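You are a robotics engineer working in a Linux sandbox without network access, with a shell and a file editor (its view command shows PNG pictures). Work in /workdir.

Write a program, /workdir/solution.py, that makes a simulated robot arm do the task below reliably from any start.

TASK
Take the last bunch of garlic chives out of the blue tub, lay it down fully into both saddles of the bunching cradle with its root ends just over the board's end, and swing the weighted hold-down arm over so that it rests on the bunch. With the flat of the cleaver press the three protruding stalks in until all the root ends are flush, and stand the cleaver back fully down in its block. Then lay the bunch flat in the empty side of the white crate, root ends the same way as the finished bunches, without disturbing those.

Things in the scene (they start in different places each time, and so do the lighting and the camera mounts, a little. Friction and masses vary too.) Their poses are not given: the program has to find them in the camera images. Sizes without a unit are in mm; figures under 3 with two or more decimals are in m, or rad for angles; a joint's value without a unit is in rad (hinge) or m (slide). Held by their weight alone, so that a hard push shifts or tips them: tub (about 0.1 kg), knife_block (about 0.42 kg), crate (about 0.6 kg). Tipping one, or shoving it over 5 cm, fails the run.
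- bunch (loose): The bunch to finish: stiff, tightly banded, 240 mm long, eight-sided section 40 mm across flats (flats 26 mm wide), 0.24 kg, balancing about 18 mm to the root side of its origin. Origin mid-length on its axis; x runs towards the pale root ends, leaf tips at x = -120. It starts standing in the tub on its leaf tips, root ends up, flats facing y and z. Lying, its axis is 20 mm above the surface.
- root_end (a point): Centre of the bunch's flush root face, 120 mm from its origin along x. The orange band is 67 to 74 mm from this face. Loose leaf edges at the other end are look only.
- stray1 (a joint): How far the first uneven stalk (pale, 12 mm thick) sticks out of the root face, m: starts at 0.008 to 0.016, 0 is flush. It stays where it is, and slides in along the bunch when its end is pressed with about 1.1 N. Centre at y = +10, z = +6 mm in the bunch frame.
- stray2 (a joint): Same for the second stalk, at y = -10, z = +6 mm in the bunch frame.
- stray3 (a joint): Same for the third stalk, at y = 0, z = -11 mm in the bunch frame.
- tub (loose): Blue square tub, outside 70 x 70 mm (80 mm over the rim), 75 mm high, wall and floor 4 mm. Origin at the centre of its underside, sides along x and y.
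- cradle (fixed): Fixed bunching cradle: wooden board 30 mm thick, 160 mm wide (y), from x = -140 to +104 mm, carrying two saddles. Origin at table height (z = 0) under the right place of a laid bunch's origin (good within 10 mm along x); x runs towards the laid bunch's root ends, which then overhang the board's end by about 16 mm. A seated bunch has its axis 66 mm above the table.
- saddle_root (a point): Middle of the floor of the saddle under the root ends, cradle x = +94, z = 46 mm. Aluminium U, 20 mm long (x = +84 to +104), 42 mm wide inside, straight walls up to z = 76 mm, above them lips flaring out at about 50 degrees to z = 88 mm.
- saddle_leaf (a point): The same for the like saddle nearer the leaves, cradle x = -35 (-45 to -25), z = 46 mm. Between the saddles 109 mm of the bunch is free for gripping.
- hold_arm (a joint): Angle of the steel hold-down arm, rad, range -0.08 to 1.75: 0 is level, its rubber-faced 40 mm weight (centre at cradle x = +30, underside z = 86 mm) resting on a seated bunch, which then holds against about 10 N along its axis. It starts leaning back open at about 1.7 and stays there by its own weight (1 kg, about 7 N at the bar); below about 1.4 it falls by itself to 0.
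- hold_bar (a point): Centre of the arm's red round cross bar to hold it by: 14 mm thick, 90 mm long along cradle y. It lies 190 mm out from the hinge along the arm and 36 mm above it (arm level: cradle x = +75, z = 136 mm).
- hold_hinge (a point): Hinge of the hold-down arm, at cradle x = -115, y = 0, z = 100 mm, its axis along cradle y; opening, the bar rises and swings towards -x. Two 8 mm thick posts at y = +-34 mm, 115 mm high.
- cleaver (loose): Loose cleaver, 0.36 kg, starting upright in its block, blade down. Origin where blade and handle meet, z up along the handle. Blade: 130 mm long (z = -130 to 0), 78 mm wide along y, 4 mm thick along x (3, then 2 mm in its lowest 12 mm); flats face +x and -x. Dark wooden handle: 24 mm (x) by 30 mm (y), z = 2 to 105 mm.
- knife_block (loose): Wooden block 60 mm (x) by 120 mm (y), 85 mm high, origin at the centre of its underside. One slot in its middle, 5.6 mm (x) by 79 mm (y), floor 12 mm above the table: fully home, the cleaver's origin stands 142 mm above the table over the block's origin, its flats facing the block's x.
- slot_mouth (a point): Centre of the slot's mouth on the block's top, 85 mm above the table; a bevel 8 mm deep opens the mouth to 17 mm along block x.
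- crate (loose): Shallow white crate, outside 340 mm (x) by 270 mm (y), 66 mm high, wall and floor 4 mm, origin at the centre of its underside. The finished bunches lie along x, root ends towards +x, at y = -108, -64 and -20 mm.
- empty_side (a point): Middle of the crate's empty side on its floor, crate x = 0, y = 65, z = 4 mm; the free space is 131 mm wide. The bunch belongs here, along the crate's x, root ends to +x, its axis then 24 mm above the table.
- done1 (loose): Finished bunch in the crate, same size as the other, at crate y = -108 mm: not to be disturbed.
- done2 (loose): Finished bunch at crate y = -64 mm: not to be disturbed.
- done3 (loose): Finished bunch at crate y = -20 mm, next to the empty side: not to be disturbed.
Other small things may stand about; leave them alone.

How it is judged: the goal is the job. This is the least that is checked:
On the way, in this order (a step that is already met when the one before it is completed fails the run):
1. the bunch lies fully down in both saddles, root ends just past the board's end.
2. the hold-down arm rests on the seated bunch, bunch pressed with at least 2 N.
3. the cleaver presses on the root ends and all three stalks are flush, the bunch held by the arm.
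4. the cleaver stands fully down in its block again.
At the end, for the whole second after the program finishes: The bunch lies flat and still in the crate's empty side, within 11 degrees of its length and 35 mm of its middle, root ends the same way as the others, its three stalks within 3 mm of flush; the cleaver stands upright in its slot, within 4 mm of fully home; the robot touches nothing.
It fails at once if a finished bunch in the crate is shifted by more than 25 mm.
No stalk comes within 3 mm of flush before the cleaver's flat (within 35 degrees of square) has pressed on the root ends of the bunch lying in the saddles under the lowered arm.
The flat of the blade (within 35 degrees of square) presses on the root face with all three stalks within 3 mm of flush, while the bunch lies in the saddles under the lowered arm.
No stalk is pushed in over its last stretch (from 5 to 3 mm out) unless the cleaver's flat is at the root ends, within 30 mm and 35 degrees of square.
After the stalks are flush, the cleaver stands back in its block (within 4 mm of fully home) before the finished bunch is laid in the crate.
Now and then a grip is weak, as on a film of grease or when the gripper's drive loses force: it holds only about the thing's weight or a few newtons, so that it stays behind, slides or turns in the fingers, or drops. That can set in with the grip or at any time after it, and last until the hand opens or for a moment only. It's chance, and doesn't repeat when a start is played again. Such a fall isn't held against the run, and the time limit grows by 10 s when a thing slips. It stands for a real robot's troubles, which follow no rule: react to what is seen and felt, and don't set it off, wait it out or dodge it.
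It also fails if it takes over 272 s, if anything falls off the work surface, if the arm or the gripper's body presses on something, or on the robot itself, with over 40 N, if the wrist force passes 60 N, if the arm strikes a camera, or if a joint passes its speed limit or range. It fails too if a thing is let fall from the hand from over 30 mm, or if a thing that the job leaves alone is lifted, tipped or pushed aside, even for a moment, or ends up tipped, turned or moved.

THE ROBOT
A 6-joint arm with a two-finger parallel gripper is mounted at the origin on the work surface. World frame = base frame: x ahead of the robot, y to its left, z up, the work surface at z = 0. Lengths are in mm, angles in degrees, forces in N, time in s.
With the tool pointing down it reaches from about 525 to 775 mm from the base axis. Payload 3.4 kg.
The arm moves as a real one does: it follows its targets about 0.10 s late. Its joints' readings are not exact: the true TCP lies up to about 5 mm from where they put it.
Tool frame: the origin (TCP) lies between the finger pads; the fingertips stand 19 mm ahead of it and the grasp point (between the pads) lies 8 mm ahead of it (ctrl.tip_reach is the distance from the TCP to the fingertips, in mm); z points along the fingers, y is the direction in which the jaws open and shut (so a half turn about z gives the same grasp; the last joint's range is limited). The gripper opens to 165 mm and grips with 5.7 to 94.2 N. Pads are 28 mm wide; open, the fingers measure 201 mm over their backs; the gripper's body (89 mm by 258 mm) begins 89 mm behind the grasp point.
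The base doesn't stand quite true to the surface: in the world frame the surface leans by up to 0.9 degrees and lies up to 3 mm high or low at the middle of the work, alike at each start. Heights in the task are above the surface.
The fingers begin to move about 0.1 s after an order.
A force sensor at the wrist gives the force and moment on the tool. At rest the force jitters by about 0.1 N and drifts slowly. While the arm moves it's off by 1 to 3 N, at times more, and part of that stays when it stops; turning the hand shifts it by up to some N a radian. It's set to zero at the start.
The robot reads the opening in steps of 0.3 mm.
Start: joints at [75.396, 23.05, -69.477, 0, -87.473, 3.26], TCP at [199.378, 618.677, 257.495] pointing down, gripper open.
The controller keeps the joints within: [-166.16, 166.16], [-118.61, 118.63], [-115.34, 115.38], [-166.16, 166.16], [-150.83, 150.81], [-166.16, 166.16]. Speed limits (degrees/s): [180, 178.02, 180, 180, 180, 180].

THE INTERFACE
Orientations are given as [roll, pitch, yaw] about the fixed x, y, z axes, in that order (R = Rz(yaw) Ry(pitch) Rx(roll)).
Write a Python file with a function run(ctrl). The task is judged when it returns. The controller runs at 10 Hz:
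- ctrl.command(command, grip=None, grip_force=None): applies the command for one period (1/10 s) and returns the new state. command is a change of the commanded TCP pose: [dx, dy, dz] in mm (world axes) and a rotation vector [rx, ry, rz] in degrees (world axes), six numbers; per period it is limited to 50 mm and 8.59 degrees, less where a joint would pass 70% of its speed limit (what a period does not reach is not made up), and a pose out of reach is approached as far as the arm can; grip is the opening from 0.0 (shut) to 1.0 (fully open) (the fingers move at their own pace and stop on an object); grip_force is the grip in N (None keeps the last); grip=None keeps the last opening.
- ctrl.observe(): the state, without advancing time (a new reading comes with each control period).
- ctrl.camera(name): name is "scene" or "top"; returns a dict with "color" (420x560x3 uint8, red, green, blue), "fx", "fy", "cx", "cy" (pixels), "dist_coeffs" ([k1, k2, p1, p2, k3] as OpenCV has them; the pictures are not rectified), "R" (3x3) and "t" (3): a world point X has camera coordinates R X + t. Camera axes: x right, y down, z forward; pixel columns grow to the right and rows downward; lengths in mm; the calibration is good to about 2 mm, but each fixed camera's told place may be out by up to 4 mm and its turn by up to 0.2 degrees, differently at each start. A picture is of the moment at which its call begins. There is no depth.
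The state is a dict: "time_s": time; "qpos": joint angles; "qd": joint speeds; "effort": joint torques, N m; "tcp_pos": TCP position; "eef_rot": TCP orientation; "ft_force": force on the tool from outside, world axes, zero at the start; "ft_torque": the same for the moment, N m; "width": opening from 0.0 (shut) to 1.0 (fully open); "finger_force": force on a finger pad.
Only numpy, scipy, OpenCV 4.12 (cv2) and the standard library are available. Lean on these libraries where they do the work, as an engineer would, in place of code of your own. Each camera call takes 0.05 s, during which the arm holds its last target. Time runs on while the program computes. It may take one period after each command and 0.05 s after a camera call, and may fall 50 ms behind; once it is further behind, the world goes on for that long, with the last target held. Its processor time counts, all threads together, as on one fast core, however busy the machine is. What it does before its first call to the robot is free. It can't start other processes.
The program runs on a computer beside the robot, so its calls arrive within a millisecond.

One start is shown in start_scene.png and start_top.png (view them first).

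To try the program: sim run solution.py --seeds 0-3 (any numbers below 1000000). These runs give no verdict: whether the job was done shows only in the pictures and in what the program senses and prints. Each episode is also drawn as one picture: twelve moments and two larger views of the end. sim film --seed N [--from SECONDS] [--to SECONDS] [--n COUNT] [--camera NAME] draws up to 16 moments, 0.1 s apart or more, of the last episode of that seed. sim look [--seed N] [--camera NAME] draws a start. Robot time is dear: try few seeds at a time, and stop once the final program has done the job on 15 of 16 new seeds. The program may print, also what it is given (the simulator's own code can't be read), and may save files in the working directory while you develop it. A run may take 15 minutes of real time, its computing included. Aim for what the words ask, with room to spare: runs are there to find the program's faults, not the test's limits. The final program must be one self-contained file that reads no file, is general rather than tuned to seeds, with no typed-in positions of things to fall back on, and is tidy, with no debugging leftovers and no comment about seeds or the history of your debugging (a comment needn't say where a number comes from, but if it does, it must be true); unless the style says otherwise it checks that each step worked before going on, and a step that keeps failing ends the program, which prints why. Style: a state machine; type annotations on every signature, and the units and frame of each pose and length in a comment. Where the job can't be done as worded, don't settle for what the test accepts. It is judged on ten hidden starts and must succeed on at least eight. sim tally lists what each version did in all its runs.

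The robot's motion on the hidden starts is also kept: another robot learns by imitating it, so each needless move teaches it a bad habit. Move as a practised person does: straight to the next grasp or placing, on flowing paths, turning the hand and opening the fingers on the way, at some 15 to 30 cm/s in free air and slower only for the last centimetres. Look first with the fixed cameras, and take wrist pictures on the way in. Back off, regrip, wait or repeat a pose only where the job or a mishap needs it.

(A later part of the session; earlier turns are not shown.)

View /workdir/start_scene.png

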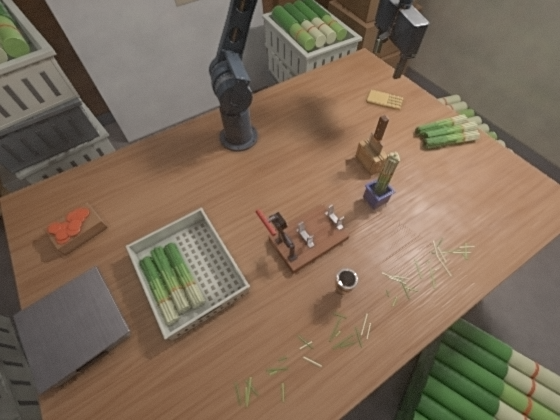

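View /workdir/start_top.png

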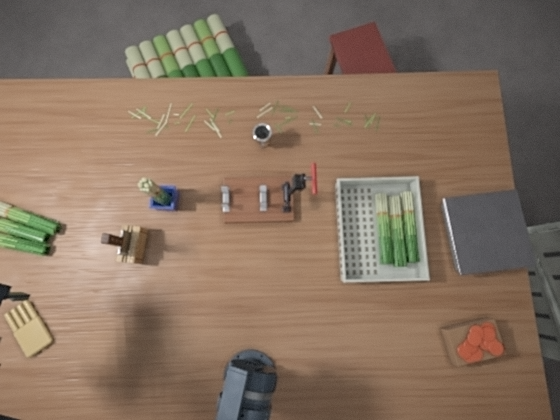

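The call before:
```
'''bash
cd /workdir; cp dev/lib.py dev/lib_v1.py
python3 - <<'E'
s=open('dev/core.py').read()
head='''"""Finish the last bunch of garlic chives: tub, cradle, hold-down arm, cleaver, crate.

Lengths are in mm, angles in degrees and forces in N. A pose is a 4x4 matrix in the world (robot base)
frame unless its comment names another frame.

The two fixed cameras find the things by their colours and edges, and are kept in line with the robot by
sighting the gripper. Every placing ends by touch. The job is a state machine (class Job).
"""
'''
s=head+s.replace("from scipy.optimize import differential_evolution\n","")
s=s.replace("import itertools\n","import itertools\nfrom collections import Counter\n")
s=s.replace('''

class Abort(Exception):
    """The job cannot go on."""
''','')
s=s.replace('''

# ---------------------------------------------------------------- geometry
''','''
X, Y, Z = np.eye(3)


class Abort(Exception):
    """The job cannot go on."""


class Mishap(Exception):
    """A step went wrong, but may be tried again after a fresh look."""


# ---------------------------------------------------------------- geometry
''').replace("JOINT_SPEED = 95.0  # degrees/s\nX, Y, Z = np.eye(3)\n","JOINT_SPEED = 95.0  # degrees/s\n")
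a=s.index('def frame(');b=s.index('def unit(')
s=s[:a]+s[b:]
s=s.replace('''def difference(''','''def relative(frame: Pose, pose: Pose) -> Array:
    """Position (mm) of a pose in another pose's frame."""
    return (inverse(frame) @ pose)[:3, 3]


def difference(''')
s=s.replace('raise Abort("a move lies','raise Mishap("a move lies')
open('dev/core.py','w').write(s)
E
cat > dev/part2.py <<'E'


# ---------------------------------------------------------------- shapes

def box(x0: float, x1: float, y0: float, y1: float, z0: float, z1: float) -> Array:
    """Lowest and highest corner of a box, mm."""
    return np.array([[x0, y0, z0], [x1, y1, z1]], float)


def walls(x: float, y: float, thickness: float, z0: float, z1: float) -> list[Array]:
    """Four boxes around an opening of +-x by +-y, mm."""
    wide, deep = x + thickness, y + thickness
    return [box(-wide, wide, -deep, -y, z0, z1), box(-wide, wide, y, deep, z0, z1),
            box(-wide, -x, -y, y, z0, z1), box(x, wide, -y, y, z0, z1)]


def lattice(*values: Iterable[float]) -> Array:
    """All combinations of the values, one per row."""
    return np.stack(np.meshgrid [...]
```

    The views are left shifted so that they agree on this thing, which helps with the next one.
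    """
    shape, starts = body.shape, body.pose @ make_pose(turn=np.outer(list(yaws), Z))
    rough = [fit_level(views, Body(shape, start), others, 16, 8, (9, 9, 3, 3, 3, 5), 2) for start in starts]
    rough.sort(key=lambda fit: -fit.score)
    pose = best_fit(fit_level(views, Body(shape, fit.pose), others, 4, 5, rounds=4) for fit in rough[:3]).pose
    for _ in range(2):
        for view in views:
            view.align(Body(shape, pose), fit_level([view], Body(shape, pose), others, 4, 0).pose)
        pose = fit_level(views, Body(shape, pose), others, 1, 2, 3).pose
    return pose


class Sighting(NamedTuple):
    """Where a thing was seen in the first pictures."""
    pose: Pose  # world frame, mm
    middle: Array  # of what was seen, world frame, mm
    shifts: list[Array]  # pixels by which it appeared off that pose in each view


def find_things(views: Sequence[View]) -> dict[str, Sighting]:
    """Find the things as they stand at the start."""
    loose, found = [view.loosened() for view in views], {}

    def note(name: str, shape: Shape, pose: Pose) -> Pose:
        found[name] = Sighting(pose, transform(pose, [shape.middle])[0], [view.shift for view in views])
        return pose

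    crate = best_place(loose, CRATE.patches[:2], PLACES_AND_YAWS, "crate")
    crate = best_place(loose, CRATE.patches, nearby(crate, 48, 13, range(-21, 22, 3)), "crate")
    alone = [fit_level([view], Body(CRATE, crate), [], 20, 6, (11, 11, 3, 3, 3, 7)).pose for view in views]
    crate = note("crate", CRATE, between(*alone, 0.5))
    for view, seen in zip(views, alone):
        view.align(Body(CRATE, crate), seen)
    note("crate", CRATE, crate)

    tub = best_place(loose, TUB.patches, PLACES, "tub")
    bunch = Body(BUNCH, tub @ STANDING)
    under_bar = best_place(loose, [("red", lattice((-10, 0, 10), (-10, 0, 10), OPEN_BAR[2:]))], PLACES, "red bar")
    trials = nearby(under_bar, 32, 9, range(0, 360, 5)) @ make_pose(-OPEN_BAR[0] * X)
    cradle = best_place(loose, CRADLE.patches, trials, "cradle")
    arm = Body(Shape(HOLD_ARM.solids[:2]), cradle @ hold_arm_pose(OPEN_ANGLE))
    note("cradle", CRADLE, fit_standing(views, Body(CRADLE, cradle), [arm, bunch], (-8, 0, 8)))

    tub = note("tub", TUB, fit_standing(views, Body(TUB, tub), [bunch], range(-36, 37, 18)))
    upper_part = Body(Shape(BUNCH.solids, rods=[BUNCH.rods[0]._replace(start=-40 * X)]), tub @ STANDING)
    note("bunch", BUNCH, fit_pose(edge_score(views, upper_part, [Body(TUB, tub)]), upper_part.pose, [0, 8, 8, 0, 0, 0]).pose)

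    off_cradle = PLACES[np.linalg.norm(PLACES[:, :3, 3] - under_bar[:3, 3], axis=1) > 130]
    block = best_place(loose, LOADED_BLOCK.patches, off_cradle, "cleaver")
    block = note("block", LOADED_BLOCK, fit_standing(views, Body(LOADED_BLOCK, block), [bunch], range(0, 180, 18)))
    found["cleaver"] = found["block"]._replace(pose=block @ SHEATHED)
    return found


def lying(position: Array, yaw: Array, pitch: Array) -> Pose:
    """World poses at positions (mm) with x at a yaw and raised by a pitch (degrees), and y level."""
    return make_pose(position, np.asarray(yaw)[..., None] * Z) @ make_pose(turn=-np.asarray(pitch)[..., None] * Y)


def levelled(pose: Pose) -> Pose:
    """A world pose turned about its x axis so that its y axis is level."""
    x, y, z = pose[:3, 0]
    return lying(pose[:3, 3], np.degrees(np.arctan2(y, x)), np.degrees(np.arcsin(z)))


def search_bunch(views: Sequence[View]) -> Fit:
    """Find the bunch wherever it has fallen."""
    spots = [best_place(views, [("green", lattice((-24, -8, 8, 24), (-24, -8, 8, 24), [level]))], PLACES, "bunch")]
    return None


def search_cleaver(views: Sequence[View], others: Sequence[Body]) -> Fit:
    return None
E
cat > dev/part3.py <<'E'


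# ---------------------------------------------------------------- moving

NO_AXES = np.zeros((0, 3))
SENSOR = -212 * Z  # where the wrist sensor takes its moments, TCP frame, mm
BUMP = 42.0  # N at the wrist at which any move is broken off


def excess(value: Array, threshold: float) -> Array:
    """The part of a value beyond +-threshold."""
    return value - np.clip(value, -threshold, threshold)


class Robot:
    """The arm and gripper: smooth moves, guarded moves and grips."""

    def __init__(self, ctrl: Any) -> None:
        self.ctrl = ctrl
        self.state = ctrl.observe()
        self.goal = link_poses(START_JOINTS)[-1]  # commanded TCP, world frame, mm
        self.speed = 0.0  # mm/s at the end of the last move
        self.order, self.squeeze = FULL_OPENING, 30.0  # ordered opening (mm) and grip force (N)
        self.held_width: float | None = None  # mm, while something should be in the hand
        self.rest_force, self.rest_torque = np.zeros((2, 3))  # readings that count as no contact, world axes

    @property
    def tcp(self) -> Pose:
        """Measured TCP, world frame, mm."""
        return link_poses(self.state["qpos"])[-1]

    @property
    def opening(self) -> float:
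        """Measured opening, mm."""
        return self.state["width"] * FULL_OPENING

    @property
    def firm(self) -> bool:
        """Whether the fingers press about as hard as ordered."""
        return self.state["finger_force"] > 0.6 * self.squeeze

    @property
    def force(self) -> Array:
        """Force on the tool since the last tare, world axes, N."""
        return self.state["ft_force"] - self.rest_force

    def moment(self, point: Array) -> Array:
        """Moment on the tool since the last tare about a world point (mm), world axes, N m."""
        lever = transform(self.tcp, [SENSOR])[0] - point
        return self.state["ft_torque"] - self.rest_torque + np.cross(lever / 1000, self.force)

    def tare(self) -> None:
        self.rest_force, self.rest_torque = np.array(self.state["ft_force"]), np.array(self.state["ft_torque"])

    def step(self, goal: Pose) -> None:
        """Spend one period moving to a world TCP pose, watching the grip and the wrist force."""
        before = np.linalg.norm(self.state["ft_force"])
        command = np.concatenate(difference(self.goal, goal))
        self.state = self.ctrl.command(command, grip=self.order / FULL_OPENING, grip_force=self.squeeze)
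        self.goal = goal
        if self.held_width is not None and self.opening < self.held_width - 6:
            raise Mishap("the thing slipped out of the fingers")
        if before <= BUMP < np.linalg.norm(self.state["ft_force"]):
            self.step(self.tcp)
            raise Mishap("the hand bumped into something")

    def give(self, axes: Array, threshold: float = 1.5, gain: float = 0.09) -> Array:
        """Move (world frame, mm) that eases the force beyond a threshold (N) along world axes; gain in mm/N."""
        return np.clip(gain * excess(axes @ self.force, threshold), -1.5, 1.5) @ axes

    def glide(self, legs: Sequence[Leg], end_speed: float = 0.0, soft: Array = NO_AXES,
              until: Callable[[], bool] | None = None) -> None:
        """Follow the legs, yielding along the `soft` world axes, and end at a speed in mm/s.

        `until` is asked after each period and cuts the move short.
        """
        eased, path, self.speed = np.zeros(3), schedule(self.goal, legs, self.speed, end_speed), 0.0
        for goal in path:
            eased = eased + self.give(soft, 4.0, 0.04)
            self.step(shifted(goal, eased))
            if until and until():
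                return
        self.speed = end_speed

    def feel(self, direction: Array, quick: float, most: float, stop_force: float, soft: Array = NO_AXES) -> bool:
        """Creep along a world direction; whether something pushes back with stop_force (N) within `most` mm.

        The first `quick` mm go faster. The hand yields along the `soft` world axes.
        """
        way, self.speed = 0.0, 0.0
        while -self.force @ direction <= stop_force:
            if way >= most:
                return False
            stride = float(np.clip(0.5 * (quick - way), 1.0, 3.0))
            self.step(shifted(self.goal, stride * direction + self.give(soft)))
            way += stride
        return True

    def sink(self, depth: float, across: Array, pivot: Array) -> None:
        """Work the load `depth` mm down a funnel, yielding along a world axis and about an upright through a pivot."""
        way, self.speed = 0.0, 0.0
        for _ in range(35):
            if way >= depth:
                return
            stride = float(np.clip(0.45 * (depth - way), 1.0, 3.0))
            if self.force @ UP > 4:
                stride = min(stride, 0.05 * (10 - self.force @ UP))
            turn = np.clip(0.7 * excess(self.moment(pivot) @ UP, 0.12), -0.4, 0.4)
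            twisted = make_pose(pivot, turn * UP) @ make_pose(-pivot) @ self.goal
            self.step(shifted(twisted, self.give(across[None]) - stride * UP))
            way += stride

    def close(self, width: float, squeeze: float) -> None:
        """Grip a thing about `width` mm wide with a force in N, letting the hand centre itself on it."""
        self.order, self.squeeze, self.speed = 0.0, squeeze, 0.0
        self.tare()
        jaws = self.goal[:3, 1]
        for count in range(15):
            before = self.opening
            pulled = (self.tcp - self.goal)[:3, 3] @ jaws if self.firm else 0.0
            self.step(shifted(self.goal, pulled * jaws))
            if count > 1 and before - self.opening < 0.7:
                break
        debug("close", self.opening, self.state["finger_force"], self.force)
        if not width - 3 < self.opening < width + 9:
            raise Mishap(f"the fingers closed on {self.opening:.0f} mm instead of {width:.0f} mm")
        if not self.firm:
            raise Mishap("the grip is weak")
        self.held_width = width

    def release(self, spread: float) -> None:
        """Open the fingers by `spread` mm and wait until they are off the thing."""
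        free = min(self.opening + 8, FULL_OPENING - 1)
        self.order, self.held_width, self.speed = min(self.opening + spread, FULL_OPENING), None, 0.0
        for _ in range(20):
            self.step(self.goal)
            if self.opening > free:
                return
        raise Abort("the fingers do not open")


LINK_POINTS = {index: skin(shape.solids, 50) for index, shape in LINK_SHAPES.items()}  # link frames, mm
PALM_POINTS = skin([PALM], 27)  # TCP frame, mm
HAND_POINTS = np.r_[PALM_POINTS, skin([BRACKET, WRIST], 27), lattice((-20, 20), range(-110, 111, 22), [-81])]
FOREARM_ROOM = 60.0  # mm that the palm keeps from the forearm's axis
RISES = sorted(lattice(*[(0, 60, 130, 220, 330, 460)] * 2), key=np.linalg.norm)  # mm, at either end of an arc


def room(poses: Pose, extra: Array, obstacles: Sequence[Body]) -> float:
    """Least distance (mm) of the arm, the palm and extra TCP-frame points from obstacles at world TCP poses.

    It is negative if the robot cannot take up one of the poses.
    """
    joints = solve_joints(poses)
    if not (np.abs(joints) < JOINT_LIMITS - 2).all():
        return -1.0
    links = link_poses(joints)
    palm = transform(inverse(links[2]) @ poses, PALM_POINTS)
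    if (np.hypot(palm[..., 0], palm[..., 1]) < FOREARM_ROOM).any():
        return -1.0
    points = [transform(links[index], local) for index, local in LINK_POINTS.items()]
    return clearance(np.concatenate(points + [transform(poses, np.r_[HAND_POINTS, extra])], axis=1), obstacles)


def finger_points(opening: float) -> Array:
    """Points on the fingers at an opening, TCP frame, mm."""
    return skin(finger_boxes(opening), 13)


def arc(start: Pose, end: Pose, rises: Array) -> Pose:
    """World TCP poses on a cubic curve that leaves its start upwards and comes down to its end, by `rises` (mm)."""
    share = np.linspace(0, 1, 25)[:, None]
    eased = share * share * (3 - 2 * share)
    first, last = solve_joints(np.array([start, end]))
    poses = link_poses(first + eased * (last - first))[-1]
    poses[:, :3, 3] = start[:3, 3] + eased * (end - start)[:3, 3]
    poses[:, :3, 3] += 3 * share * (1 - share) * ((1 - share) * rises[0] + share * rises[1]) * UP
    return poses


def route(start: Pose, end: Pose, extra: Array, obstacles: Sequence[Body]) -> list[Leg]:
    """Legs of the lowest arc between world TCP poses that keeps the robot and extra points clear; none if none does."""
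    margin = min(22.0, 0.8 * room(np.array([start, end]), extra, obstacles))
    for rises in RISES if margin >= 0 else ():
        poses = arc(start, end, rises + min(55.0, 0.3 * distance(start, end)))
        if all(room(some, extra, obstacles) >= margin for some in (poses[2::4], poses)) and reachable(solve_joints(poses)):
            return [Leg(pose) for pose in poses[1:]]
    return []


class Sight(NamedTuple):
    """What the cameras showed at one moment."""
    views: list[View]
    robot: list[list[Body]]  # the robot's bodies as each view caught them; the last is the gripper

    def from_hand(self) -> list[View]:
        """The views as if all had caught the gripper where the last one did."""
        views = [copy.copy(view) for view in self.views]
        for view, bodies in zip(views, self.robot):
            view.extrinsics = view.extrinsics @ bodies[-1].pose @ inverse(self.robot[-1][-1].pose)
        return views


class Eyes:
    """The two fixed cameras, kept in line with the robot by sighting the gripper."""

    NAMES = ("top", "scene")

    def __init__(self, ctrl: Any) -> None:
        self.ctrl = ctrl
        self.first = [View(ctrl.camera(name)) for name in self.NAMES]
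        self.old_greens: list[Array] = []
        self.fixes: list[list[tuple[Array, Array, float]]] = [[], []]  # world point (mm), shift (pixels), weight

    def survey(self) -> dict[str, Sighting]:
        """Find the things in the first pictures, and note where other bunches lie."""
        sightings = find_things(self.first)
        for view in self.first:
            mask = (cv2.blur(view.colours["green"] + view.colours["pale"], (3, 3)) > 0.4).astype(np.uint8)
            ends = view.project(transform(sightings["bunch"].pose, [-120 * X, 136 * X])).round().astype(int)
            cv2.line(mask, *map(tuple, ends.tolist()), 0, 30)
            self.old_greens.append(mask.astype(np.float32))
        return sightings

    def shift(self, index: int, point: Array) -> Array:
        """Pixels by which things near a world point (mm) appear off their projection in a camera."""
        if not self.fixes[index]:
            return np.zeros(2)
        points, shifts, weights = map(np.array, zip(*self.fixes[index]))
        return np.average(shifts, 0, weights / (1 + (np.linalg.norm(points - point, axis=1) / 200) ** 4))

    def look(self, obstacles: Sequence[Body]) -> Sight:
        """Take fresh pictures and line them up on the gripper."""
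        shots = [(self.ctrl.observe(), self.ctrl.camera(name)) for name in self.NAMES]
        sight = Sight([View(shot) for _, shot in shots],
                      [robot_bodies(state["qpos"], state["width"] * FULL_OPENING) for state, _ in shots])
        for index, (view, bodies) in enumerate(zip(*sight)):
            view.old_greens = self.old_greens[index]
            self.take_fix(index, view, bodies[-1], [*bodies[:-1], *obstacles])
        return sight

    def take_fix(self, index: int, view: View, hand: Body, others: Sequence[Body]) -> None:
        """Shift a camera's view so that the gripper falls where it is seen, and remember that shift."""
        middle = transform(hand.pose, [hand.shape.middle])[0]
        view.shift = self.shift(index, middle)
        line = view.outline(hand, others)
        pixels = view.project(transform(hand.pose, line.points))

        def score(offsets: Array, soft: bool) -> Array:
            return view.contrast(pixels + offsets[:, None], line.tints, soft)

        offset, strength = climb(score, [4, 4], 9, 4)
        if strength > 1 and len(line.tints) > 25:
            view.shift = view.shift + offset
            self.fixes[index].append((middle, view.shift, len(line.tints) * strength))
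        debug("fix", self.NAMES[index], middle, view.shift, strength, len(line.tints))

    def corrected(self, sighting: Sighting) -> Pose:
        """World pose of a thing from its first sighting and what is known of the cameras by now."""
        moves = [view.level_move(sighting.middle, sighting.shifts[index] - self.shift(index, sighting.middle))
                 for index, view in enumerate(self.first)]
        debug("  corrected", *moves)
        return shifted(sighting.pose, np.mean(moves, axis=0))


# ---------------------------------------------------------------- the job

class Grasp(NamedTuple):
    """One way to hold a thing."""
    turn: Pose  # a turn that leaves the thing looking the same, in its frame
    grip: Pose  # TCP in the frame of the thing so turned, mm
    width: float  # mm between the pads
    cost: float  # how awkward it is, in degrees of joint travel


def grip_at(point: Vector, tilt: float, spin: float) -> Pose:
    """TCP in a thing's frame (mm): grasp point on a point, fingers along -z tilted about y, then spun; degrees."""
    return make_pose(point, tilt * Y) @ make_pose(turn=180 * X) @ make_pose(-8 * Z, spin * Z)


def bunch_grasps(rolls: Iterable[float], places: Iterable[float], tilts: Iterable[float], best: float) -> list[Grasp]:
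    """Grasps across two flats, at places along the bunch (mm); rolls, tilts and the best tilt in degrees."""
    return [Grasp(make_pose(turn=roll * X), grip_at(place * X, tilt, spin), 40,
                  15 * abs((roll + 45) % 90 - 45) + abs(place - 18) + 2 * abs(tilt - best))
            for roll, place, tilt, spin in lattice(rolls, places, tilts, (0, 180))]


# The standing bunch is held at a slant, so that the hand leans as little as it can both at the tub and the cradle.
STANDING_GRASPS = bunch_grasps(lattice(range(0, 360, 90), (0, -9, 9)).sum(axis=1), (18, 3), (20, 27, 34, 40, 46), 27)
LYING_GRASPS = bunch_grasps([0], (18, 3, 36), (0, 15, 30, 45, -15, -30), 0)
PRESSING_GRASPS = [Grasp(make_pose(turn=turn * Z), grip_at(40 * Z, 0, spin), 24, 0)
                   for turn, spin in lattice((0, 180), (90, -90))]
RESCUE_GRASPS = [Grasp(make_pose(turn=turn * Z), grip_at(place * Z, tilt, spin), 30, abs(abs(tilt) - 52) + place / 2)
                 for turn, place, tilt, spin in lattice((0, 180), (36, 60), (65, 52, 40, 20, 0, -20, -40, -52, -65), (0, 180))]

SLIDE = 24.0  # mm that the bunch slides along the saddles on its way in and out, as its tips lie under the hinge
SPREAD = 36.0  # mm by which the fingers open beyond a thing's width
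BUNCH_SQUEEZE, BAR_SQUEEZE, CLEAVER_SQUEEZE = 45.0, 25.0, 80.0  # N
MAX_TRIES = 5


class State(Enum):
    SURVEY = auto()
    TAKE_BUNCH = auto()
    SEAT_BUNCH = auto()
    LOWER_ARM = auto()
    TAKE_CLEAVER = auto()
    PRESS_STALKS = auto()
    SHEATHE_CLEAVER = auto()
    RAISE_ARM = auto()
    PACK_BUNCH = auto()
    RECOVER = auto()
    DONE = auto()


class Job:
    """The state machine. Each state has a method of its name that does the step, checks it and names the next."""

    def __init__(self, ctrl: Any) -> None:
        self.robot, self.eyes = Robot(ctrl), Eyes(ctrl)
        self.sightings: dict[str, Sighting] = {}  # of the things not yet touched
        self.poses: dict[str, Pose] = {}  # world frame, mm
        self.arm_angle = OPEN_ANGLE  # degrees
        self.flush = False  # whether the stalks have been pressed in
        self.handled = ""  # name of the thing last taken hold of
        self.grip = np.eye(4)  # TCP in the frame of that thing, mm
        self.exit: list[Leg] = []  # takes the hand clear of its last place at the start of the next move

    def run(self) -> None:
        """Go through the states until the job is done or a step keeps failing."""
        state, failures = State.SURVEY, Counter()
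        while state is not State.DONE:
            debug("==", state.name)
            try:
                state = getattr(self, state.name.lower())()
            except Mishap as mishap:
                print(f"{state.name}: {mishap}")
                failures[state] += 1
                if failures[state] >= MAX_TRIES:
                    raise Abort(f"{state.name} failed {MAX_TRIES} times, the last time because {mishap}") from mishap
                state = State.RECOVER

    # What is known of the scene.

    def bunch_at(self, name: str, place: Pose, tolerance: Vector, angle: float) -> bool:
        """Whether the bunch is within a tolerance (mm) and an angle (degrees) of a place in a thing's frame."""
        offset = inverse(self.poses[name] @ place) @ self.poses["bunch"]
        return bool((np.abs(offset[:3, 3]) < tolerance).all() and offset[0, 0] > np.cos(np.radians(angle)))

    @property
    def seated(self) -> bool:
        return self.bunch_at("cradle", SEATED, (7, 6, 6), 5)

    @property
    def packed(self) -> bool:
        return self.bunch_at("crate", PACKED, (18, 22, 9), 7)

    @property
    def sheathed(self) -> bool:
        return bool(np.linalg.norm(relative(self.poses["block"] @ SHEATHED, self.poses["cleaver"])) < 8)

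    def next_step(self) -> State:
        """What remains to be done next, with an empty hand."""
        if not self.sheathed:
            return State.TAKE_CLEAVER
        if self.flush and self.packed:
            return State.DONE
        if self.flush or not self.seated:
            return State.TAKE_BUNCH if self.arm_angle > 90 else State.RAISE_ARM
        return State.TAKE_CLEAVER if self.arm_angle == 0 else State.LOWER_ARM

    def obstacles(self, but: str = "") -> list[Body]:
        """All things but the named one."""
        bodies = [Body(shape, self.poses[name]) for name, shape in SHAPES.items() if name != but]
        return bodies + [Body(HOLD_ARM, self.poses["cradle"] @ hold_arm_pose(self.arm_angle))]

    def look(self, held: str = "") -> Sight:
        """Take pictures, and with them improve the poses of the things not yet touched."""
        sight = self.eyes.look(self.obstacles(held))
        self.poses.update({name: self.eyes.corrected(sighting) for name, sighting in self.sightings.items()})
        return sight

    def see_slip(self, name: str) -> bool:
        """Look whether the held thing has moved in the fingers, and if so, note how it is held now."""
        sight = self.look(name)
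        views, robot = sight.from_hand(), sight.robot[-1]
        tcp, held = robot[-1].pose, inverse(self.grip)
        along = held[:3, 0] if name == "bunch" else held[:3, 2]
        rate = bunch_score(views) if name == "bunch" else cleaver_score(views[1:], tcp @ held, robot + self.obstacles(name))

        def moved(offsets: Array) -> Pose:
            return make_pose(offsets[:, :1] * along + offsets[:, 1:2] * np.cross(Y, along), offsets[:, 2:] * Y) @ held

        def score(offsets: Array, soft: bool) -> Array:
            return rate(tcp @ moved(offsets), soft)

        near, unmoved = climb(score, [3, 2, 2], 3, 2)
        far, best = climb(score, [66, 16, 32], (23, 5, 13), 4)
        slipped = best > unmoved + (0.04 if name == "bunch" else 0.25) and bool((np.abs(far) > [7, 7, 5]).any())
        debug("inhand", name, near, "%.2f" % unmoved, far, "%.2f" % best, slipped, held=(name, self.grip, self.obstacles(name)))
        if slipped:
            self.grip = inverse(moved(far[None])[0])
        return slipped

    def see_bunch(self, sight: Sight) -> bool:
        """Look whether the bunch is about where it is thought to be; a clear difference is noted."""
        rate, meant = bunch_score(sight.views), self.poses["bunch"]
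        unmoved = fit_pose(rate, meant, [3, 2, 2, 0, 1, 1], 3, 1)
        fit = fit_pose(rate, meant, [40, 14, 14, 0, 10, 10], (9, 3, 3, 3, 3, 3), 5)
        debug("see_bunch", "%.2f %.2f" % (unmoved.score, fit.score), *difference(np.eye(4), inverse(meant) @ fit.pose))
        if fit.score > unmoved.score + 0.04:
            self.poses["bunch"] = fit.pose
        return fit.score > 0.15

    def see_arm(self, sight: Sight) -> None:
        """Note the hold-down arm's angle from where its red bar shows."""
        angles = np.arange(-5.0, OPEN_ANGLE + 1)
        points = transform(self.poses["cradle"] @ hold_arm_pose(angles), HOLD_ARM.patches[0][1])
        red = np.mean([view.colour_at("red", points).mean(axis=1) for view in sight.views], axis=0)
        debug("see_arm", "%.2f" % red.max(), angles[red.argmax()])
        if red.max() > 0.2:
            angle = float(np.average(angles, weights=excess(red, 0.7 * red.max())))
            self.arm_angle = OPEN_ANGLE if angle > 90 else 0.0 if abs(angle) < 2.5 else angle

    # Ways and grasps.

    def way_to(self, end: Pose, extra: Array, held: str = "") -> list[Leg]:
        """Legs from here to a world TCP pose, with extra TCP-frame points kept clear; none if there is no way."""
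        legs = route(self.exit[-1].goal if self.exit else self.robot.goal, end, extra, self.obstacles(held))
        return legs and self.exit + legs

    def reach(self, end: Pose, opening: float, then: Sequence[Leg] = ()) -> None:
        """Bring the empty hand to a world TCP pose, and on along further legs, opening it (mm) on the way."""
        robot = self.robot
        legs = self.way_to(end, finger_points(opening))
        if not legs:
            raise Mishap("there is no clear way for the hand")
        start, free = robot.goal, distance(robot.goal, self.exit[-1].goal) if self.exit else 0.0

        def open_when_free() -> bool:
            if distance(start, robot.tcp) >= 0.9 * free:
                robot.order = opening
            return False

        self.exit = []
        robot.glide([*legs, *then], 0.0 if then else 70.0, until=open_when_free)

    def load_points(self, name: str, grip: Pose, width: float) -> Array:
        """Points on the fingers and on a thing held with a grip and width, TCP frame, mm."""
        return np.r_[finger_points(width), transform(inverse(grip), skin(SHAPES[name].solids, 20))]

    def carry(self, name: str, end: Pose) -> None:
        """Bring the held thing to a world pose, and make up for it if it has slipped on the way."""
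        for _ in range(3):
            legs = self.way_to(end @ self.grip, self.load_points(name, self.grip, self.robot.opening), name)
            if not legs:
                raise Mishap(f"there is no clear way for the {name}")
            self.exit = []
            self.robot.glide(legs, 50.0)
            if not self.see_slip(name):
                return
        raise Mishap(f"the {name} keeps slipping")

    def choose(self, name: str, grasps: Sequence[Grasp], lift: float, target: Pose) -> tuple[Grasp, float]:
        """The handiest grasp, and its opening (mm), to lift a thing by `lift` mm and bring it to a world pose."""
        grips, others = np.array([grasp.grip for grasp in grasps]), self.obstacles(name)
        picks, places = self.poses[name] @ np.array([grasp.turn for grasp in grasps]) @ grips, target @ grips
        joints = np.stack([solve_joints(poses) for poses in (np.broadcast_to(self.robot.goal, picks.shape), picks, places)], 1)
        costs = np.linalg.norm(np.diff(joints, axis=1), axis=2).sum(axis=1) + [grasp.cost for grasp in grasps]
        options: list[tuple[float, int, float]] = []
        for index in sorted(np.flatnonzero((np.abs(joints) < JOINT_LIMITS - 2).all(axis=(1, 2))), key=costs.__getitem__):
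            if len(options) > 5 and costs[index] > min(options)[0]:
                break
            space = min(room(np.array([picks[index], raised(picks[index], lift)]), NO_AXES, self.obstacles()),
                        room(places[index][None], NO_AXES, others))
            openings = [opening for opening in grasps[index].width + np.array([SPREAD, 0.45 * SPREAD])
                        if space > 8 and clearance(transform(picks[index], finger_points(opening)), others) > 0.5]
            if openings:
                options.append((costs[index] + 10 * max(0.0, 30 - space) - 3 * openings[0], index, openings[0]))
        for _, index, opening in sorted(options)[:8]:
            load = self.load_points(name, grips[index], grasps[index].width)
            if (route(raised(picks[index], lift), raised(places[index], 60), load, others)
                    and self.way_to(raised(picks[index], 0.85 * lift), finger_points(opening))):
                debug("choice", index, grasps[index].cost, opening, len(options))
                return grasps[index], opening
        raise Abort(f"there is no way to take hold of the {name} where it is")

    def grasp(self, name: str, grasps: Sequence[Grasp], lift: float, target: Pose, squeeze: float) -> None:
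        """Close the hand with a force (N) on a thing that is to be lifted by `lift` mm and brought to a world pose."""
        robot = self.robot
        grasp, opening = self.choose(name, grasps, lift, target)
        self.reach(raised(self.poses[name] @ grasp.turn @ grasp.grip, 0.85 * lift), opening)
        self.look()
        self.handled, self.grip = name, grasp.grip
        self.sightings.pop(name, None)
        self.poses[name] = self.poses[name] @ grasp.turn
        pick = self.poses[name] @ self.grip
        if clearance(transform(pick, finger_points(opening)), self.obstacles(name)) > 14:
            robot.glide([Leg(pick, 200)])
        else:
            robot.glide([Leg(raised(pick, 12), 150)], 30.0)
            robot.tare()
            robot.feel(-UP, 12, 12, 6)
        robot.close(grasp.width, squeeze)
        self.grip = inverse(self.poses[name]) @ shifted(robot.tcp, (self.poses[name] @ self.grip - robot.tcp)[:3, 3]
                                                        @ np.outer(pick[:3, 1], pick[:3, 1]))

    def lift(self, name: str, rise: float, speed: float, slide: Vector = (0, 0, 0)) -> None:
        """Slide the gripped thing (world frame, mm), start raising it by `rise` mm, and check that it comes along."""
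        robot = self.robot
        base = shifted(robot.goal, slide)
        legs = [Leg(base, CAREFUL, 4)] if np.any(slide) else []
        robot.glide(legs + [Leg(raised(base, rise - 25), speed)], min(speed, 110.0), base[:3, 1][None] if legs else NO_AXES)
        if self.see_slip(name) or not robot.firm:
            robot.tare()
            robot.feel(-UP, rise, rise - 25, 7)
            robot.release(SPREAD)
            raise Mishap(f"the {name} did not come along")
        self.exit = [Leg(raised(robot.goal, 25), FAST, 10)]

    def swing_arm(self, angle: float) -> None:
        """Take the hold-down arm by the ends of its bar and swing it to an angle in degrees."""
        robot, cradle = self.robot, self.poses["cradle"]
        bars = transform(hold_arm_pose(np.linspace(self.arm_angle, angle, 16)), [BAR])[:, 0] - 4 * Z
        here = solve_joints(robot.goal[None])
        paths = [cradle @ np.array([grip_at(bar, 0, spin) for bar in bars]) for spin in (0, 180)]
        path = min(paths, key=lambda poses: np.linalg.norm(solve_joints(poses[:1]) - here))
        self.reach(raised(path[0], 40), 90 + 30, [Leg(path[0], 150)])
        self.handled = "arm"
        robot.close(90, BAR_SQUEEZE)
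        path = shifted(path, (robot.tcp - path[0])[:3, 3])

        def landed() -> bool:
            return height(robot.goal[:3, 3]) < 190 and angle < 45 and robot.force @ UP > 10

        robot.glide([Leg(pose, 170) for pose in path[1:]], 20.0 if angle < 45 else 0.0, cradle[:3, :3].T, landed)

    # The states.

    def survey(self) -> State:
        self.sightings = self.eyes.survey()
        self.poses = {name: sighting.pose for name, sighting in self.sightings.items()}
        return State.TAKE_BUNCH

    def take_bunch(self) -> State:
        """Take the bunch from wherever it is: the tub, the saddles, or where it has fallen."""
        cradle = self.poses["cradle"]
        target = self.poses["crate"] @ PACKED if self.flush else cradle @ make_pose(SLIDE * X) @ SEATED
        standing, slide = self.poses["bunch"][2, 0] > 0.7, np.zeros(3)
        if self.bunch_at("cradle", SEATED, (40, 10, 14), 10):
            slide = max(SLIDE - relative(cradle, self.poses["bunch"])[0], 0) * cradle[:3, 0] + 1.5 * UP
        rise = 100 if standing else 65
        self.grasp("bunch", STANDING_GRASPS if standing else LYING_GRASPS, rise, target, BUNCH_SQUEEZE)
        self.lift("bunch", rise, 160, slide)
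        return State.PACK_BUNCH if self.flush else State.SEAT_BUNCH

    def seat_bunch(self) -> State:
        """Lower the bunch between the saddles' lips short of its place, and slide its tips under the hinge."""
        robot = self.robot
        self.carry("bunch", self.poses["cradle"] @ make_pose([SLIDE, 0, 58]) @ SEATED)
        cradle = self.poses["cradle"]
        robot.glide([Leg(cradle @ make_pose([SLIDE, 0, 32]) @ SEATED @ self.grip, CAREFUL)], 30.0)
        robot.tare()
        robot.sink(29, cradle[:3, 1], transform(cradle, [30 * X])[0])
        along, _, above = relative(cradle @ SEATED, robot.tcp @ inverse(self.grip))
        debug("sunk", *difference(SEATED, inverse(cradle) @ robot.tcp @ inverse(self.grip)), robot.force)
        if above < 9:
            robot.glide([Leg(shifted(robot.goal, -along * cradle[:3, 0]), 70)], soft=cradle[:3, 1:3].T)
        touched = robot.feel(-UP, 4, 14, 3, cradle[:3, 1][None])
        self.poses["bunch"] = robot.tcp @ inverse(self.grip)
        along, across, above = relative(cradle @ SEATED, self.poses["bunch"])
        debug("slid", touched, along, across, above, robot.force)
        robot.release(SPREAD)
        self.exit = [Leg(raised(robot.goal, 50), FAST, 25)]
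        if touched and abs(above) < 6:
            self.sightings.pop("cradle", None)
            self.poses["cradle"] = cradle @ make_pose(across * Y)
            self.poses["bunch"] = self.poses["cradle"] @ make_pose(along * X) @ SEATED
        if not (self.see_bunch(self.look("bunch")) and self.seated):
            raise Mishap("the bunch does not lie in the saddles as it should")
        return self.next_step()

    def lower_arm(self) -> State:
        """Swing the hold-down arm over and set it down on the bunch."""
        robot, cradle = self.robot, self.poses["cradle"]
        self.swing_arm(0.8)
        rests = robot.feel(cradle[:3, :3] @ unit([BAR[2], 0, -BAR[0]]), 3, 16, -1.0)
        above = relative(cradle @ hold_arm_pose(0) @ make_pose(BAR), robot.tcp)[2] - 4
        debug("lowered", rests, above, robot.force)
        robot.release(26)
        self.arm_angle, self.exit = 0.0, [Leg(raised(robot.goal, 40), FAST, 15)]
        if not rests or abs(above) > 6:
            raise Mishap("the hold-down arm did not come to rest level")
        return self.next_step()

    def blade_at(self, gap: float, rise: float = 0) -> Pose:
        """World pose of the cleaver with its flat `gap` mm from the root face, raised by `rise` mm."""
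        root_face = relative(self.poses["cradle"], self.poses["bunch"])[0] + 120
        return self.poses["cradle"] @ make_pose([root_face + 2 + gap, 0, 162 + rise])

    def take_cleaver(self) -> State:
        """Draw the cleaver from its block for pressing, or pick it up where it has fallen to put it back."""
        robot = self.robot
        if not self.sheathed:
            self.grasp("cleaver", RESCUE_GRASPS, 65, self.poses["block"] @ SHEATHED, CLEAVER_SQUEEZE)
            self.lift("cleaver", 65, 120)
            return State.SHEATHE_CLEAVER
        self.grasp("cleaver", PRESSING_GRASPS, SLOT_DEPTH + 24, self.blade_at(0), CLEAVER_SQUEEZE)
        self.sightings.pop("block", None)
        self.lift("cleaver", SLOT_DEPTH + 24, 75)
        # The loose block follows the blade, so the slot is where the blade leaves it, on the side away from any rubbing.
        cleaver = robot.tcp @ inverse(self.grip)
        rub = robot.moment(transform(robot.tcp, [SENSOR])[0]) @ cleaver[:3, 0]
        block = cleaver @ make_pose(np.clip(2 * rub, -0.45, 0.45) * Y) @ inverse(SHEATHED)
        self.poses["block"] = raised(block, -height(block[:3, 3]))
        debug("drawn", rub * 100)
        return State.PRESS_STALKS

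    def press_stalks(self) -> State:
        """Push the flat of the blade along the bunch until, past the give of the stalks, it meets the root face."""
        robot, inwards = self.robot, -self.poses["cradle"][:3, 0]
        self.carry("cleaver", self.blade_at(32, 50))
        robot.glide([Leg(self.blade_at(30) @ self.grip, 120, 20), Leg(self.blade_at(24) @ self.grip, 40)], 25.0)
        robot.tare()
        stopped = robot.feel(inwards, 22, 32, 6.2)
        gap = relative(self.blade_at(0), robot.tcp @ inverse(self.grip))[0]
        debug("pressed", stopped, gap, robot.force @ inwards)
        robot.step(robot.goal)
        self.flush = gap < 7 and (stopped or -robot.force @ inwards > 4.5)
        self.exit = [Leg(self.blade_at(22) @ self.grip, 120, 15), Leg(self.blade_at(26, 50) @ self.grip, 200, 20)]
        if self.flush:
            self.poses["bunch"] = shifted(self.poses["bunch"], -gap * inwards)
        else:
            self.fail(State.PRESS_STALKS, "the blade did not meet the root face")
        return State.SHEATHE_CLEAVER

    def sheathe_cleaver(self) -> State:
        """Enter the blade in the slot, slide it home and let go."""
        robot, home = self.robot, self.poses["block"] @ SHEATHED
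        self.carry("cleaver", raised(home, SLOT_DEPTH + 26))
        robot.glide([Leg(raised(home, SLOT_DEPTH + 10) @ self.grip, 60)], 30.0)
        robot.tare()
        if robot.feel(-UP, 26, 23, 5):
            self.find_slot()
        left = relative(home, robot.goal @ inverse(self.grip))[2]
        debug("entered", left, robot.force)
        robot.speed = 30.0
        robot.glide([Leg(raised(robot.goal, 10 - left), 110)], 30.0, home[:3, :2].T, self.pushed_up)
        down = robot.feel(-UP, 9, 18, 4)
        self.poses["cleaver"] = robot.tcp @ inverse(self.grip)
        above = relative(home, self.poses["cleaver"])[2]
        debug("home", down, above, robot.force)
        if above > 25:
            raise Mishap("the cleaver sticks in the slot")
        robot.release(SPREAD)
        self.poses["block"] = raised(self.poses["cleaver"], -above) @ inverse(SHEATHED)
        self.exit = [Leg(raised(robot.goal, 85), FAST, 15)]
        if not down or abs(above) > 3:
            raise Mishap("the cleaver may not be fully home")
        return self.next_step()

    def pushed_up(self) -> bool:
        return self.robot.force @ UP > 12

    def find_slot(self) -> None:
        """With a corner of the blade caught on the block, slide away from that corner until the blade drops in."""
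        robot = self.robot
        robot.step(robot.goal)
        start = robot.tcp @ inverse(self.grip)
        corner = np.sign(robot.moment(transform(start, [-130 * Z])[0]) @ start[:3, 0])
        debug("caught", corner, robot.moment(transform(start, [-130 * Z])[0]) @ start[:3, 0] * 100, robot.force)
        for _ in range(40):
            push = robot.force @ UP
            sideways = -0.35 * corner * start[:3, 1] if push > 3 else 0
            robot.step(shifted(robot.goal, sideways - np.clip(0.15 * (8 - push), -0.4, 1.5) * UP))
            if relative(start, robot.tcp @ inverse(self.grip))[2] < -4:
                return
        raise Mishap("the blade does not find the slot")

    def raise_arm(self) -> State:
        """Swing the hold-down arm back until it leans open, and let go."""
        robot = self.robot
        self.swing_arm(OPEN_ANGLE - 2)
        robot.release(26)
        self.arm_angle, self.exit = OPEN_ANGLE, [Leg(raised(robot.goal, 35), FAST, 15)]
        return self.next_step()

    def pack_bunch(self) -> State:
        """Lay the bunch in the crate's empty side, draw back and look at the result."""
        robot = self.robot
        self.carry("bunch", raised(self.poses["crate"] @ PACKED, 75))
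        robot.glide([Leg(raised(self.poses["crate"] @ PACKED, 9) @ self.grip, 150)], 25.0)
        robot.tare()
        down = robot.feel(-UP, 9, 20, 3)
        self.poses["bunch"] = robot.tcp @ inverse(self.grip)
        debug("packed", down, relative(self.poses["crate"] @ PACKED, self.poses["bunch"]))
        robot.release(24)
        robot.glide([Leg(raised(robot.goal, 100))])
        if not (self.see_bunch(self.look()) and self.packed):
            raise Mishap("the bunch does not lie in the crate as it should")
        return self.next_step()

    def recover(self) -> State:
        raise Abort("no recovery yet")


def debug(*items: Any, **more: Any) -> None:
    pass


def run(ctrl: Any) -> None:
    """Do the job, or print why it cannot be done."""
    try:
        Job(ctrl).run()
    except Abort as reason:
        print(f"Stopped: {reason}")
E
python3 - <<'E'
s=open('dev/wrap.py').read()
s=s.replace("def debug(*a):","def debug(*a,**k):\n    if k: _LOG.append(('obj',_T[0],{n:(v[0],v[1],[(next((m for m,s in SHAPES.items() if s is b.shape),'arm'),b.pose) for b in v[2]]) for n,v in k.items()}))")
open('dev/wrap.py','w').write(s)
s=open('dev/fake.py').read()
s=s.replace("Eyes.look=lambda s,o:None","Eyes.look=lambda s,o:None; Job.see_slip=lambda s,n:False; Job.see_bunch=lambda s,n:True; Robot.firm=True\ndef sink(s,d,a,p):\n    for _ in range(d): s.step(raised(s.goal,-1))\nRobot.sink=sink")
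s=s.replace("range(int(most if most-free<4 else free+2))","range(int(most if most-free<4 else free+(2 if free==22 else 0)))").replace("def close(s,w,f): s.speed=0","def close(s,w,f): s.speed=0; s.order=w; s.step(s.goal)")
open('dev/fake.py','w').write(s)
E
cat dev/core.py dev/part2.py dev/part3.py > dev/lib.py;python3 dev/fake.py 0 20 | cut -c1-400 | sed 's/np.float64//g; s/np.int64//g; s/[A-Z_]*@[0-9]*//g'
```

```text
0   ((63), (0.0), (76.0), 6)    ((0), 0, (60.0), 2)     ((0), (0.0), (76.0), 6)  cpu 1.5 T 47.5 (array([ 75.3,  31.6, 111.6,  70.5, 104.7, 127.1]), (6.9))
1   ((63), (0.0), (76.0), 6)    ((0), 0, (60.0), 2)     ((1), (0.0), (76.0), 6)  cpu 1.5 T 48.4 (array([ 75.3,  30.2,  96.3,  65. , 101.9, 154.6]), (6.0))
2   ((63), (0.0), (76.0), 6)    ((0), 0, (60.0), 4)     ((1), (0.0), (76.0), 6)  cpu 1.5 T 48.9 (array([ 75.3,  31.7,  96.7,  69.3, 101.6, 156. ]), (5.9))
3   ((183), (0.0), (76.0), 6)    ((0), 0, (60.0), 2)     ((1), (0.0), (76.0), 6)  cpu 1.6 T 47.3 (array([ 75.4,  55.2,  99.9,  42. , 126.9, 155.8]), (6.1))
4   ((183), (0.0), (76.0), 6)    ((0), 0, (60.0), 4)     ((1), (0.0), (76.0), 6)  cpu 1.5 T 47.6 (array([ 75.4,  55.5,  90.3,  43.2, 126.5, 150.3]), (6.0))
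5   ((125), (14.0), (76.0), 6)    ((0), 0, (60.0), 4)     ((1), (0.0), (76.0), 6)  cpu 1.6 T 46.6 (array([ 75.4,  49.3,  91.6,  40. , 126.4, 141.1]), (5.6))
6   ((63), (0.0), (76.0), 6)    ((0), 0, (60.0), 4)     ((1), (0.0), (76.0), 6)  cpu 1.5 T 48.8 (array([ 75.3,  35.4,  94.6,  60.8, 105.6, 152.5]), (5.6))
7   ((63), (0.0), (76.0), 6)    ((0), 0, (60.0), 4)     ((1), (0.0), (76.0), 6)  cpu 1.4 T 48.1 (array([ 75.3,  39.8,  93.2,  59.8, 107.4, 145.3]), (5.8))
8   ((127), (26.0), (76.0), 6)    ((0), 0, (60.0), 2)     ((1), (0.0), (76.0), 6)  cpu 1.5 T 46.2 (array([ 75.4,  45. ,  96.1,  37.7, 123. , 144.3]), (5.6))
9   ((63), (0.0), (76.0), 6)    ((0), 0, (60.0), 2)     ((1), (0.0), (76.0), 6)  cpu 1.5 T 49.2 (array([ 75.3,  28.4, 104.7,  75.2, 105.2, 142.5]), (6.5))
10   ((125), (14.0), (76.0), 6)    ((0), 0, (60.0), 4)     ((1), (0.0), (76.0), 6)  cpu 1.5 T 47.4 (array([ 75.3,  55.8,  89.8,  37.6, 135.2, 149.5]), (5.3))
11   ((183), (0.0), (76.0), 6)    ((0), 0, (60.0), 4)     ((1), (0.0), (76.0), 6)  cpu 1.5 T 47.6 (array([ 75.4,  48.1,  99. ,  45.7, 119.3, 140. ]), (6.3))
12   ((63), (0.0), (76.0), 6)    ((0), 0, (60.0), 4)     ((1), (0.0), (76.0), 6)  cpu 1.3 T 48.4 (array([ 75.3,  45.7,  96. ,  58.6, 110.3, 151.3]), (5.8))
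13   ((183), (0.0), (76.0), 6)    ((0), 0, (60.0), 4)     ((1), (0.0), (76.0), 6)  cpu 1.5 T 46.9 (array([ 75.4,  55.2,  90.3,  46.1, 123.2, 139. ]), (6.3))
14   ((63), (0.0), (76.0), 6)    ((0), 0, (60.0), 2)     ((1), (0.0), (76.0), 6)  cpu 1.5 T 49.3 (array([ 75.3,  31.7,  94.8,  66. , 103.7, 151. ]), (5.8))
15   ((123), (0.0), (76.0), 6)    ((0), 0, (60.0), 4)     ((1), (0.0), (76.0), 6)  cpu 1.4 T 46.6 (array([ 75.3,  60.7,  91.8,  43.5, 138.9, 152.4]), (5.7))
16   ((63), (0.0), (76.0), 6)    ((0), 0, (60.0), 4)     ((1), (0.0), (76.0), 6)  cpu 1.5 T 49.8 (array([ 75.3,  28.9, 100.9,  73.4, 104.6, 145.2]), (6.3))
17   ((63), (0.0), (76.0), 6)    ((0), 0, (60.0), 2)     ((1), (0.0), (76.0), 6)  cpu 1.5 T 49.0 (array([ 75.3,  36.8,  92.8,  59.9, 106.6, 150.8]), (5.5))
18   ((63), (0.0), (76.0), 6)    ((0), 0, (60.0), 4)     ((1), (0.0), (76.0), 6)  cpu 1.4 T 49.1 (array([ 75.3,  31.1,  94.8,  65. , 104. , 144.6]), (5.8))
19   ((63), (0.0), (76.0), 6)    ((0), 0, (60.0), 4)     ((1), (0.0), (76.0), 6)  cpu 1.3 T 48.9 (array([ 75.3,  31.1,  95. ,  69.1, 101.5, 150.2]), (5.8))
```

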